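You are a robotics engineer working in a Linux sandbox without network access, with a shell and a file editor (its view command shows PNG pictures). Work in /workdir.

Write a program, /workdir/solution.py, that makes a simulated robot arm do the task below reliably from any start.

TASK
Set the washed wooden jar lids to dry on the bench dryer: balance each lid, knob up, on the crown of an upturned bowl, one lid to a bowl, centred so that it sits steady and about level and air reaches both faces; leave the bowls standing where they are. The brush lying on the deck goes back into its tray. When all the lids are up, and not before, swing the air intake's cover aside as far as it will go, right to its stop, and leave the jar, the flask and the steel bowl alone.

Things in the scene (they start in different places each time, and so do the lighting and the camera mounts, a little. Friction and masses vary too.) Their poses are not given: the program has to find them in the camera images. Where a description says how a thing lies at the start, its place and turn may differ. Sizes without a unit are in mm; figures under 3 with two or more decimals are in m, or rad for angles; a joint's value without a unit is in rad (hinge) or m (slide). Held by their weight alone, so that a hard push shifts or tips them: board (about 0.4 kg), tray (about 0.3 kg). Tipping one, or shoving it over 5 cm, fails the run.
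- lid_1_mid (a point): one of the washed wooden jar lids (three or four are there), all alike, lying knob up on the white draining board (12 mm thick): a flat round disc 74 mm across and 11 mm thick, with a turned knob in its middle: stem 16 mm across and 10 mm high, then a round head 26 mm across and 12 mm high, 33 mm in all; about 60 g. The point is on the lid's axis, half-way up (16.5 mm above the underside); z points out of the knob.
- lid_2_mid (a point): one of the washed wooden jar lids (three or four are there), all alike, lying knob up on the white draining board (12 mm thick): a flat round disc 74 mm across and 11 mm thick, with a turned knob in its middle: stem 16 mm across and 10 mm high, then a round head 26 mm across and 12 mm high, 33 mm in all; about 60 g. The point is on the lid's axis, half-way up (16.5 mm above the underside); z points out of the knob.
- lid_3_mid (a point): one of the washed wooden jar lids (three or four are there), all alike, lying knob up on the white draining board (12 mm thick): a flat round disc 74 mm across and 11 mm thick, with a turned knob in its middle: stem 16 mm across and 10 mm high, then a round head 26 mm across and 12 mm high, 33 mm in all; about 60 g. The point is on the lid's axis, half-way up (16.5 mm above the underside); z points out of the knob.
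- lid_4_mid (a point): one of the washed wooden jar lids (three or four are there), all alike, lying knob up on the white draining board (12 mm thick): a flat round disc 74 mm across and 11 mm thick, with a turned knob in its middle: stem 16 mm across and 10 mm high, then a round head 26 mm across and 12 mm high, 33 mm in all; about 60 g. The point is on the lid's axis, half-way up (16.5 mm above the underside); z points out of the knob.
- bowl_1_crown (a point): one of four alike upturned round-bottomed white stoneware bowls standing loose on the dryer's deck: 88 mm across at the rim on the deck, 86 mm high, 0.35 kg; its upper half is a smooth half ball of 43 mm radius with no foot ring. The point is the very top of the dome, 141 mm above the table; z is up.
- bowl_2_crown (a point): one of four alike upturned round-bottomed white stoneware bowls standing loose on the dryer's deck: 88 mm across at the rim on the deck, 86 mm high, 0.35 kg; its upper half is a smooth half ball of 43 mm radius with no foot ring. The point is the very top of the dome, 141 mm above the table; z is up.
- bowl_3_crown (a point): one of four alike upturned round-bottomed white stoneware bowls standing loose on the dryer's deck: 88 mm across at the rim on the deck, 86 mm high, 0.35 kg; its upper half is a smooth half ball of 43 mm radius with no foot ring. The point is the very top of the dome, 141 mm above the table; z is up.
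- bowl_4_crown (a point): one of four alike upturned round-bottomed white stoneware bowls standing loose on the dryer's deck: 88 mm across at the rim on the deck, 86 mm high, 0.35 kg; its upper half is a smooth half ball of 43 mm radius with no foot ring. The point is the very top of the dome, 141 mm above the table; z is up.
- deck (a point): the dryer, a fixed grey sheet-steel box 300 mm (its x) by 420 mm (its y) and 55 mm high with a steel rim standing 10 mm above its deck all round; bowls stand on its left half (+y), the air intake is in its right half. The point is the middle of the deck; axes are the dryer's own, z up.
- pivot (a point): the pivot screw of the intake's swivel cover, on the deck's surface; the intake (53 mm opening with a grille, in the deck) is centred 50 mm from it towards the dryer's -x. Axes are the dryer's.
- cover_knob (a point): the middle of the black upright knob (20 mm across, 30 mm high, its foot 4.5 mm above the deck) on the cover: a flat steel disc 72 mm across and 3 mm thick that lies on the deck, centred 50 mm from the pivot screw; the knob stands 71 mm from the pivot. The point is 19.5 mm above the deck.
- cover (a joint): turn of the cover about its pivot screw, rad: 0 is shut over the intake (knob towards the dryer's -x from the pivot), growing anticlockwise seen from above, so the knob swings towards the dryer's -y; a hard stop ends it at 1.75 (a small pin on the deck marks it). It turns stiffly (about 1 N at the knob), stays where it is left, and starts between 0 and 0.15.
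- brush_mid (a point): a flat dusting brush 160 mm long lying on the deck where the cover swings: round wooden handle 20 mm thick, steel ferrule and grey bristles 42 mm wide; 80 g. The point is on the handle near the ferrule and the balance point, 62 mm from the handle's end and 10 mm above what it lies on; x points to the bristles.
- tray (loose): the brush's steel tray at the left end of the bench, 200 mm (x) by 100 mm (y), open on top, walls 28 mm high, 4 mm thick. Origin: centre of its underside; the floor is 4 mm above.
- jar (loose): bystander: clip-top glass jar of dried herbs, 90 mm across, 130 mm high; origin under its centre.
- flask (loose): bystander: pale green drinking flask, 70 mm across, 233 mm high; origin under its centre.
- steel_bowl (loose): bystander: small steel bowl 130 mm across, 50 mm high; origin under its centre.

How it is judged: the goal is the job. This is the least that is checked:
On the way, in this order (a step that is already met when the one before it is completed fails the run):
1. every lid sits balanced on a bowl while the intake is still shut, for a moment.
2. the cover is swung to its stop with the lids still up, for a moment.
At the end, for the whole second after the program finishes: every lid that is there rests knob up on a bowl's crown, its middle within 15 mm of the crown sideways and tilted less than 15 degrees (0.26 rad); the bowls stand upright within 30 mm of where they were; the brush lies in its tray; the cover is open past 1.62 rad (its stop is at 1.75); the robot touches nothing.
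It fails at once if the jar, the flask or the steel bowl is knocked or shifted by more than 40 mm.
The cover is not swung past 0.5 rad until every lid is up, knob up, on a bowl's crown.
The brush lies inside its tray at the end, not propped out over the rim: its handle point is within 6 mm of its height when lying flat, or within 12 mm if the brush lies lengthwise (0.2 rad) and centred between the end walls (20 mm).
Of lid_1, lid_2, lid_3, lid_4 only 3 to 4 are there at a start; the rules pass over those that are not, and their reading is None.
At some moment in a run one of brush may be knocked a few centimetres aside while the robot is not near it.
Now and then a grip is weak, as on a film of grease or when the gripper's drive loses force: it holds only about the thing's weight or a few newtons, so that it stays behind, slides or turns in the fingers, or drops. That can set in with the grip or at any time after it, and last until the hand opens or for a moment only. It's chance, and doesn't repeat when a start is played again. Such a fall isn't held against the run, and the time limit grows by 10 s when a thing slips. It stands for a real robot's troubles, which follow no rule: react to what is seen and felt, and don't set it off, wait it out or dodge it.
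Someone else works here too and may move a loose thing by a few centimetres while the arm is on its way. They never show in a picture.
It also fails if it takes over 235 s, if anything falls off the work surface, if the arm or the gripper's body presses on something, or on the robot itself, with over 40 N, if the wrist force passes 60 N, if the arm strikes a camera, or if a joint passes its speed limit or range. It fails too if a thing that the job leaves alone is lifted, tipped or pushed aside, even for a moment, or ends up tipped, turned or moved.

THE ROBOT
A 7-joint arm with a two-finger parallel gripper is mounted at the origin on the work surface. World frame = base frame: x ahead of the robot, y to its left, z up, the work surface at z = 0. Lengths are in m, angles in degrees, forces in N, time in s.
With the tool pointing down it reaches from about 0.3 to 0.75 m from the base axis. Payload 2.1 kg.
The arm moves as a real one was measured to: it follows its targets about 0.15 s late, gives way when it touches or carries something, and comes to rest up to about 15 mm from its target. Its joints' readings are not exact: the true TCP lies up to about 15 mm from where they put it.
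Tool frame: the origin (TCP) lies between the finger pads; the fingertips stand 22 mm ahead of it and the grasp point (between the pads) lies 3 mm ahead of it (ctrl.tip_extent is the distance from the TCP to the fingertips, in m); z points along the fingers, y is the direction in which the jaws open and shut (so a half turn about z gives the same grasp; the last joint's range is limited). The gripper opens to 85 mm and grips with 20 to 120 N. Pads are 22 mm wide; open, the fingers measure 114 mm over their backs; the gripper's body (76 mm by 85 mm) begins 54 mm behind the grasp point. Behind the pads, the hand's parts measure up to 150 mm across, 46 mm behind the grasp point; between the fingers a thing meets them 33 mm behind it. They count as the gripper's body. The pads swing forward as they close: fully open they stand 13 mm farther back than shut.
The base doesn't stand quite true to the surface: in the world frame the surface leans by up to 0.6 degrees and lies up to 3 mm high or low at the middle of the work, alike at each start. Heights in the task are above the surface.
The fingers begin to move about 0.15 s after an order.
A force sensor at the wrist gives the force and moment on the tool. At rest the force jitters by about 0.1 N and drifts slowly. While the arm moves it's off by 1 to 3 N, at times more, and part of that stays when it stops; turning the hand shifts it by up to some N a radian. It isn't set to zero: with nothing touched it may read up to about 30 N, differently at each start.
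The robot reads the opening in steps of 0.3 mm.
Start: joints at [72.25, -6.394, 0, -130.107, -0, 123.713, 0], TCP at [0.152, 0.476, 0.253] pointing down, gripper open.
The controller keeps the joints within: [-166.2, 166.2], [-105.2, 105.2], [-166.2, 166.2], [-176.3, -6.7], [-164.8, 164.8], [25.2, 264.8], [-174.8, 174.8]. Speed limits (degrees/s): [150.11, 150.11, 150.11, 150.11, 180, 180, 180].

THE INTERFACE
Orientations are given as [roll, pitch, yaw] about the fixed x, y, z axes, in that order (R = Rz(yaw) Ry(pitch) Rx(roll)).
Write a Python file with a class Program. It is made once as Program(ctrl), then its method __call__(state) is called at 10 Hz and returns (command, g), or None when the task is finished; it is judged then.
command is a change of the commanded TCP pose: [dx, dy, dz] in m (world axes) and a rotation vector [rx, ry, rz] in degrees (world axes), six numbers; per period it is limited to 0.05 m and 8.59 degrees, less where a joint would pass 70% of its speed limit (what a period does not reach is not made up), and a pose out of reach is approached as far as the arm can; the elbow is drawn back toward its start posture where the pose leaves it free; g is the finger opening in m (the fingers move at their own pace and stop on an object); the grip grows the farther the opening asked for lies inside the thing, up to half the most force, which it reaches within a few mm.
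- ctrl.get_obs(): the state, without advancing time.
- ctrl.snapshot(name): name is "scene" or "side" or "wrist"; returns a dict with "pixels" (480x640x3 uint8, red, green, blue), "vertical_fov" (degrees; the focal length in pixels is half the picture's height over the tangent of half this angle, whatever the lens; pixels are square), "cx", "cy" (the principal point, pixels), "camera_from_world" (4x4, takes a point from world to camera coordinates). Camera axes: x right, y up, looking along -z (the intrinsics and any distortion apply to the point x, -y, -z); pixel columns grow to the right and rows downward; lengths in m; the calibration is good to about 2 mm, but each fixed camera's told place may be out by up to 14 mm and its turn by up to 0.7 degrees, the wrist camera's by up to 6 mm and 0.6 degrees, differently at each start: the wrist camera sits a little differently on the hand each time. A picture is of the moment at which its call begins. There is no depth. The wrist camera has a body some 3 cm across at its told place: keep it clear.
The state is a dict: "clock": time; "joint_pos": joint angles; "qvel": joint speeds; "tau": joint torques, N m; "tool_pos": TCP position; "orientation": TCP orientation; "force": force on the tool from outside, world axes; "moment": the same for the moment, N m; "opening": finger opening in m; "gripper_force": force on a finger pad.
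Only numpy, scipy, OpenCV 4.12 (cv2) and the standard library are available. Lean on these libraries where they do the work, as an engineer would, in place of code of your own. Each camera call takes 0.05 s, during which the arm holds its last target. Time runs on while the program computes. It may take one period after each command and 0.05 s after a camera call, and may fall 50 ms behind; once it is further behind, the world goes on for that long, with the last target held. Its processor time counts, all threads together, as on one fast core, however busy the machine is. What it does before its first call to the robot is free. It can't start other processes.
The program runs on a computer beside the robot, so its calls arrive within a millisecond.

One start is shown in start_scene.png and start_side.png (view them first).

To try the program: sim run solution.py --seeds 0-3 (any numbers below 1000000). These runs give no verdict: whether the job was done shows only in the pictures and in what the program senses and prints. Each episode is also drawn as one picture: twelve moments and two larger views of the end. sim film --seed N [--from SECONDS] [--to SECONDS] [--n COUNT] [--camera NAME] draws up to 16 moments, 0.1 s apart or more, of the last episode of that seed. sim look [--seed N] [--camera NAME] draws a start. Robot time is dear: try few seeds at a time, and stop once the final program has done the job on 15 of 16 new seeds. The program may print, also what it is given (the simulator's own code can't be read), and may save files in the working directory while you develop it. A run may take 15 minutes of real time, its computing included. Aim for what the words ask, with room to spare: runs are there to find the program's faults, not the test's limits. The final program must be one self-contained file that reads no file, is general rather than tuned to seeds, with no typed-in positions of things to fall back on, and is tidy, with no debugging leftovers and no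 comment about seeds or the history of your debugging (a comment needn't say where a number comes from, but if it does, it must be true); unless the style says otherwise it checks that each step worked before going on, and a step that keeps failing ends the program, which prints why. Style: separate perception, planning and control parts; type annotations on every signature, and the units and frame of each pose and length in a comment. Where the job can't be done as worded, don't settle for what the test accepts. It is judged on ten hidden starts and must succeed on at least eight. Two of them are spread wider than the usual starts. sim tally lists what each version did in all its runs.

```bash
cd /workdir; ls -la; sim --help; sim run --help; sim film --help; sim look --help; nproc; python3 -V
```

View /workdir/start_scene.png

View /workdir/start_side.png

```text
total 836
drwxr-xr-x  3 agent agent   4096 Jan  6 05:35 .
drwxr-xr-x 23 root  root    4096 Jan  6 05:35 ..
drwxr-xr-x  2 agent agent   4096 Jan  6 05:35 pics
-rw-r--r--  1 agent agent 407319 Jan  1  1970 start_scene.png
-rw-r--r--  1 agent agent 432417 Jan  1  1970 start_side.png
usage: sim [-h] {run,look,film,tally} ...

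positional arguments:
  {run,look,film,tally}

options:
  -h, --help            show this help message and exit
usage: sim run [-h] [--seeds SEEDS] [--film] program

positional arguments:
  program

options:
  -h, --help     show this help message and exit
  --seeds SEEDS
  --film
usage: sim film [-h] [--seed SEED] [--from START] [--to STOP] [--n N]
                [--camera CAMERA]

options:
  -h, --help       show this help message and exit
  --seed SEED
  --from START
  --to STOP
  --n N
  --camera CAMERA
usage: sim look [-h] [--seed SEED] [--camera CAMERA]

options:
  -h, --help       show this help message and exit
  --seed SEED
  --camera CAMERA
4
Python 3.13.15
```

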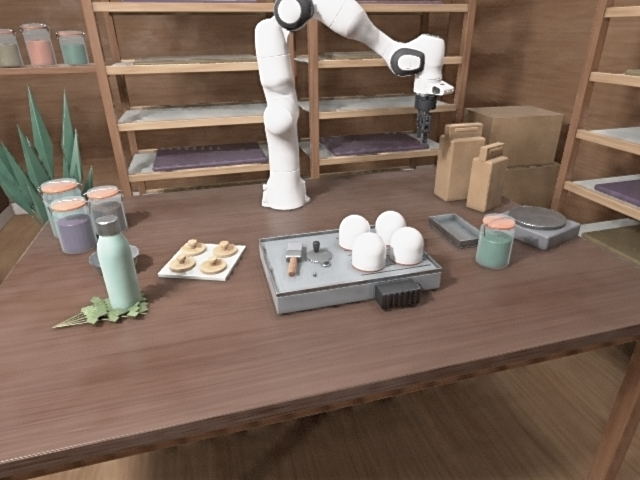

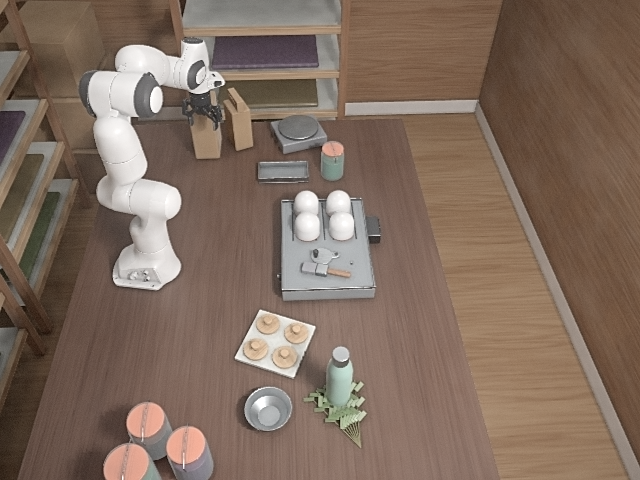

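```bash
cd /workdir; for s in 1 2 3 4 5 6; do sim look --seed $s --camera side; done; sim look --seed 1; sim look --seed 1 --camera wrist; ls pics; sim tally; python3 -c "import cv2, scipy, matplotlib; print(cv2.__version__, scipy.__version__)"
```

```text
picture: /workdir/pics/look_1.png
picture: /workdir/pics/look_2.png
picture: /workdir/pics/look_3.png
picture: /workdir/pics/look_4.png
picture: /workdir/pics/look_5.png
picture: /workdir/pics/look_6.png
picture: /workdir/pics/look_7.png
picture: /workdir/pics/look_8.png
look_1.png
look_2.png
look_3.png
look_4.png
look_5.png
look_6.png
look_7.png
look_8.png
no runs yet
Traceback (most recent call last):
  File "<string>", line 1, in <module>
    import cv2, scipy, matplotlib; print(cv2.__version__, scipy.__version__)
    ^^^^^^^^^^^^^^^^^^^^^^^^^^^^^
ModuleNotFoundError: No module named 'matplotlib'
```

```bash
cd /workdir; python3 -c "
import cv2,numpy as np
I=[cv2.imread(f'pics/look_{i}.png') for i in range(1,9)]
print([i.shape for i in I])
cv2.imwrite('m.png',np.vstack([np.hstack(I[0:3]),np.hstack(I[3:6])]))
cv2.imwrite('m2.png',np.hstack(I[6:8]))"
```

View /workdir/m.png

View /workdir/m2.png

```text
[(480, 640, 3), (480, 640, 3), (480, 640, 3), (480, 640, 3), (480, 640, 3), (480, 640, 3), (480, 640, 3), (480, 640, 3)]
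```

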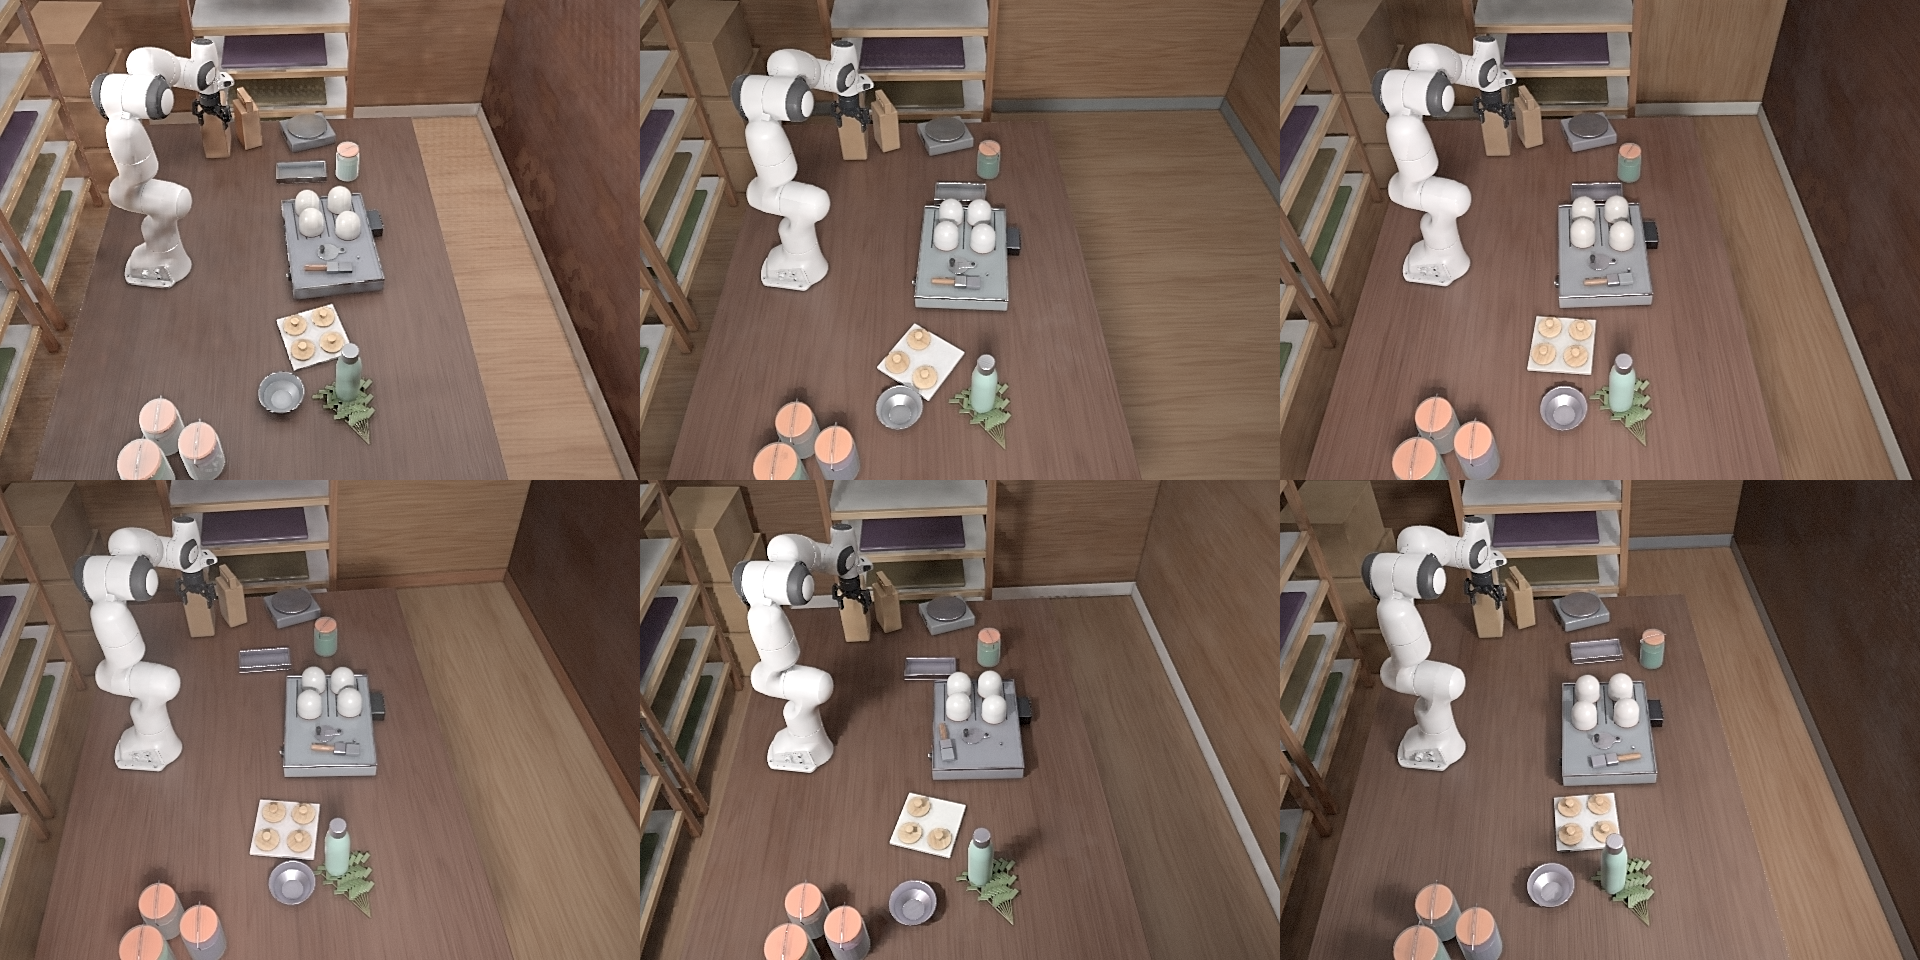

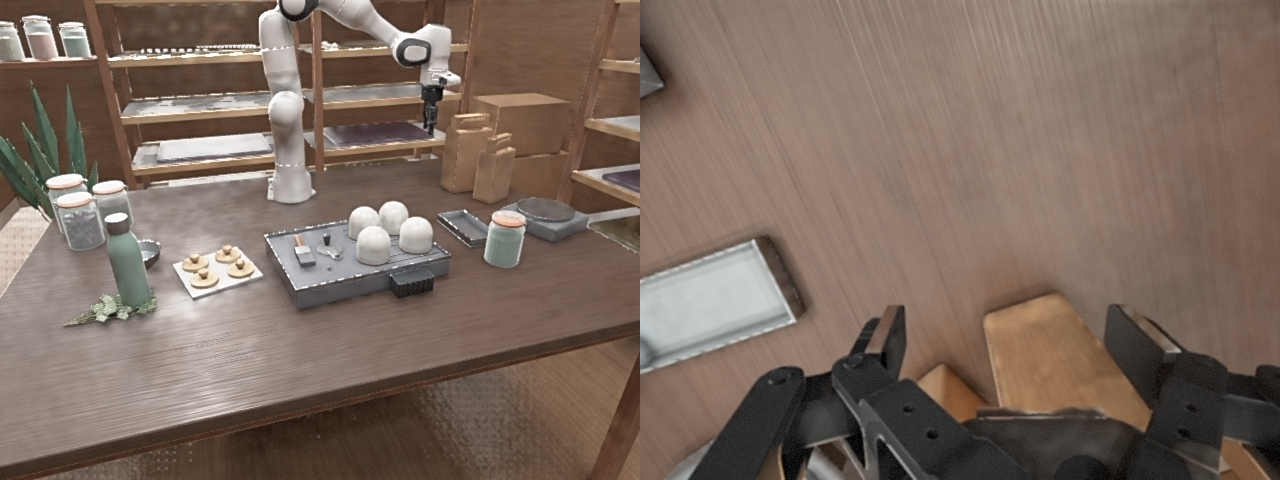

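```bash
cd /workdir; mkdir -p d; cat > p0.py <<'E'
import numpy as np, pickle
from scipy.spatial.transform import Rotation as R
np.set_printoptions(precision=4,suppress=True)
class Program:
    def __init__(s,c): s.c=c
    def __call__(s,st):
        print(st, s.c.tip_extent,[a for a in dir(s.c)])
        for n in ['scene','side','wrist']:
            d=s.c.snapshot(n); print(n,{k:v for k,v in d.items() if k!='pixels'}); W=np.linalg.inv(d['camera_from_world']);print(W)
        T=np.eye(4);T[:3,:3]=R.from_euler('xyz',st['orientation'],degrees=True).as_matrix();T[:3,3]=st['tool_pos']
        print(T);print(np.linalg.inv(T)@W)
        return None
E
time sim run p0.py --seeds 1
```

```text
seed 1: ran (1.45 s)
  peaks (forces smoothed over 0.04 s; joint_speed as a share of its limit): {'wrist_N': 0.05, 'joint_speed': 0.0}
  printed:
    {'clock': 0.0, 'joint_pos': array([  72.25  ,   -6.0859,    0.    , -130.0682,    0.    ,  123.7219,
             -0.0001]), 'qvel': array([-0.0526,  0.02  ,  0.056 ,  0.0243,  0.0228,  0.0419,  0.0215]), 'tau': array([  0.1297, -28.0526,   0.1193,  23.5952,   0.7084,   2.5785,
            -0.0447]), 'tool_pos': array([0.1524, 0.4761, 0.2509]), 'orientation': array([-180.    ,    0.2604,   72.2501]), 'force': array([ 0.6921, -4.6829, -2.0891]), 'moment': array([-0.0504,  0.0078, -0.0511]), 'gripper_force': 0.0, 'opening': 0.085428} 0.022 ['PlanningError', '__class__', '__delattr__', '__dict__', '__dir__', '__doc__', '__eq__', '__format__', '__ge__', '__getattribute__', '__getstate__', '__gt__', '__hash__', '__init__', '__init_subclass__', '__le__', '__lt__', '__module__', '__ne__', '__new__', '__reduce__', '__reduce_ex__', '__repr__', '__setattr__', '__sizeof__', '__str__', '__subclasshook__', '__weakref__', 'get_obs', 'snapshot', 'tip_extent']
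    scene {'vertical_fov': 57.604124981832726, 'cx': 323.62765543898485, 'cy': 236.40711719437655, 'camera_from_world': array([[ 0.2657,  0.964 , -0.0134, -0.1218],
           [-0.4408,  0.1338,  0.8876,  0.1676],
           [ 0.8574, -0.2299,  0.4604, -1.6814],
           [ 0.    ,  0.    ,  0.    ,  1.    ]])}
    [[ 0.2657 -0.4408  0.8574  1.5478]
     [ 0.964   0.1338 -0.2299 -0.2917]
     [-0.0134  0.8876  0.4604  0.6238]
     [ 0.      0.      0.      1.    ]]
    side {'vertical_fov': 45.72977735135227, 'cx': 317.71558940715363, 'cy': 240.37602960705013, 'camera_from_world': array([[ 0.9988, -0.0497, -0.0021, -0.5101],
           [ 0.0381,  0.7361,  0.6758, -0.0839],
           [-0.0321, -0.675 ,  0.7371, -1.9774],
           [ 0.    ,  0.    ,  0.    ,  1.    ]])}
    [[ 0.9988  0.0381 -0.0321  0.4493]
     [-0.0497  0.7361 -0.675  -1.2984]
     [-0.0021  0.6758  0.7371  1.5131]
     [ 0.      0.      0.      1.    ]]
    wrist {'vertical_fov': 71.39620092461234, 'cx': 320.4600686859806, 'cy': 244.5789525219843, 'camera_from_world': array([[-0.9525,  0.3045, -0.0012,  0.0229],
           [-0.2931, -0.9179, -0.2675,  0.515 ],
           [-0.0826, -0.2544,  0.9636, -0.2428],
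           [ 0.    ,  0.    ,  0.    ,  1.    ]])}
    [[-0.9525 -0.2931 -0.0826  0.1527]
     [ 0.3045 -0.9179 -0.2544  0.404 ]
     [-0.0012 -0.2675  0.9636  0.3718]
     [ 0.      0.      0.      1.    ]]
    [[ 0.3049  0.9524 -0.0014  0.1524]
     [ 0.9524 -0.3049 -0.0043  0.4761]
     [-0.0045 -0.     -1.      0.2509]
     [ 0.      0.      0.      1.    ]]
    [[-0.0004 -0.9623 -0.2719 -0.0691]
     [-1.      0.0007 -0.0011  0.0222]
     [ 0.0012  0.2719 -0.9623 -0.1205]
     [ 0.      0.      0.      1.    ]]
1 run

real	0m2.542s
user	0m0.013s
sys	0m0.016s
```

```bash
cd /workdir; cat > p1.py <<'E'
import numpy as np, pickle, time
from scipy.spatial.transform import Rotation as R
np.set_printoptions(precision=4,suppress=True,linewidth=200)
def down(y): return R.from_euler('xyz',[180,0,y],degrees=True)
class Program:
    def __init__(s,c):
        s.c=c; s.g=s.run(); s.log=[]; s.pics=[]; s.grip=0.085
        s.p=np.array([0.1524,0.4761,0.253]); s.r=down(72.25)
    def step(s,p,r):
        d=np.r_[p-s.p,(r*s.r.inv()).as_rotvec(degrees=True)]; s.p=p.copy(); s.r=r
        return d,s.grip
    def move(s,p,y,v=0.25):
        p=np.array(p);p0=s.p.copy();r0=s.r;rv=(down(y)*r0.inv()).as_rotvec()
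        n=int(max(np.linalg.norm(p-p0)/v,np.linalg.norm(rv)/0.9,0.5)*10)+1
        for i in range(1,n+1):
            u=i/n;u=u*u*(3-2*u)
            yield s.step(p0+u*(p-p0),R.from_rotvec(rv*u)*r0)
    def wait(s,n):
        for i in range(n): yield s.step(s.p,s.r)
    def snap(s,names=('wrist',)):
        for n in names: s.pics.append((n,s.c.get_obs(),s.c.snapshot(n)))
        st=s.st
        print(round(st['clock'],1),s.p,(st['tool_pos']-s.p)*1e3,(R.from_euler('xyz',st['orientation'],degrees=True)*s.r.inv()).as_rotvec(degrees=True),st['force'],st['moment'])
    def run(s):
        s.snap(('scene','side','wrist'))
        for p,y in [((.45,.38,.36),0),((.55,.05,.42),0),((.5,-.33,.36),0),((.5,-.33,.17),0),((.5,-.33,.25),0),((.55,-.08,.25),0),((.55,-.08,.17),0),((.55,-.08,.25),0),((.55,.12,.27),0),((.5,.15,.27),90),((.5,.05,.27),-90),((.45,.4,.25),0),((.45,.4,.17),0)]:
            yield from s.move(p,y); yield from s.wait(8); s.snap()
        for g in (0.05,0.026,0):
            s.grip=g; yield from s.wait(10); s.snap()
        for ax in range(3):
          for sg in (1,-1):
            for i in range(20):
                yield s.step(s.p+np.eye(3)[ax]*sg*0.0007,s.r)
        pickle.dump((s.log,s.pics),open(f'd/p1_{int(time.time()*10)%100000}.pkl','wb'))
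    def __call__(s,st):
        s.st=st; s.log.append((st,s.p.copy()))
        return next(s.g,None)
E
time sim run p1.py --seeds 1; ls d
```

```text
seed 1: ran (44.55 s)
  peaks (forces smoothed over 0.04 s; joint_speed as a share of its limit): {'wrist_N': 2.59, 'joint_speed': 0.4}; upsets: ['brush knocked at 33.3 s']
  printed:
    0.0 [0.1524 0.4761 0.253 ] [-0.0029 -0.0101 -2.0535] [-0.248   0.0794  0.0001] [ 0.6921 -4.6829 -2.0891] [-0.0504  0.0078 -0.0511]
    2.5 [0.45 0.38 0.36] [ 3.3553  0.1298 -3.9163] [ 0.1966 -1.4375  1.4793] [-0.9196 -4.5555 -2.1466] [ 0.0184  0.0427 -0.075 ]
    4.8 [0.55 0.05 0.42] [ 2.3623  0.9348 -3.4174] [ 0.0656 -1.3013 -0.7677] [-0.9088 -4.4057 -1.935 ] [ 0.0079  0.0483 -0.0762]
    7.2 [ 0.5  -0.33  0.36] [-1.7144  0.5477 -3.8852] [-0.1715  0.2937 -0.4646] [-1.0982 -4.7223 -2.1308] [ 0.0173  0.0375 -0.0836]
    8.9 [ 0.5  -0.33  0.17] [-0.8041 -0.6037 -5.2314] [ 0.1744  1.1712 -0.5934] [-1.1474 -4.65   -2.0795] [ 0.0145  0.0081 -0.0724]
    10.3 [ 0.5  -0.33  0.25] [ 3.8205 -0.0094 -2.9757] [ 0.0755 -1.1747  0.1102] [-0.9343 -4.8453 -2.0676] [ 0.0008  0.0806 -0.067 ]
    12.3 [ 0.55 -0.08  0.25] [ 2.8096  1.2093 -3.2652] [1.0647 0.6547 0.8948] [-0.8234 -4.5409 -1.9003] [-0.0217  0.0133 -0.0764]
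    13.8 [ 0.55 -0.08  0.17] [-0.8279  1.6364 -5.1143] [1.0717 0.8589 0.9498] [-0.7754 -4.5708 -1.898 ] [-0.0133  0.0071 -0.07  ]
    15.2 [ 0.55 -0.08  0.25] [ 3.3693 -0.0766 -2.6481] [ 0.2723 -1.0372  1.036 ] [-0.8671 -4.7055 -2.1437] [-0.003   0.0559 -0.0717]
    16.9 [0.55 0.12 0.27] [ 1.1693  1.8894 -3.2875] [ 0.9595 -1.1981  0.9353] [-1.1672 -4.7275 -1.9305] [-0.0073  0.0531 -0.0703]
    19.6 [0.5  0.15 0.27] [ 5.461   2.2795 -4.302 ] [-0.0377  0.1859 -0.8985] [ 1.2901 -4.5323 -2.0249] [-0.1087  0.0001 -0.0538]
    23.9 [0.5  0.05 0.27] [ 4.5616  0.944  -4.1349] [-0.0251  0.5928  1.3365] [-1.0089 -2.2839 -1.9573] [ 0.0306 -0.1    -0.0044]
    26.6 [0.45 0.4  0.25] [ 0.6847  2.2381 -4.0317] [ 0.9053 -0.7626 -0.8643] [-0.9629 -4.5003 -2.1629] [ 0.0019  0.0342 -0.0757]
    28.1 [0.45 0.4  0.17] [-1.1874  0.4908 -5.3239] [-0.5154  0.9017 -0.8436] [-0.686  -4.4129 -2.0111] [ 0.0393 -0.0265 -0.0686]
    29.1 [0.45 0.4  0.17] [-0.2219 -0.733  -5.6492] [-0.9599  0.5428 -0.6532] [-0.78   -4.3439 -2.2484] [ 0.0539  0.0001 -0.0742]
    30.1 [0.45 0.4  0.17] [ 0.4856 -1.5086 -5.6552] [-1.2419  0.2871 -0.5245] [-1.1052 -4.5034 -1.7999] [ 0.0578 -0.0147 -0.0738]
    31.2 [0.45 0.4  0.17] [ 0.602  -1.6368 -5.645 ] [-1.291   0.2446 -0.5044] [-0.8296 -4.2211 -1.9402] [ 0.0622 -0.0001 -0.0652]
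seed 1 drawn, picture: /workdir/pics/film_2_1.png
1 run
p1_52325.pkl

real	0m27.903s
user	0m0.020s
sys	0m0.008s
```

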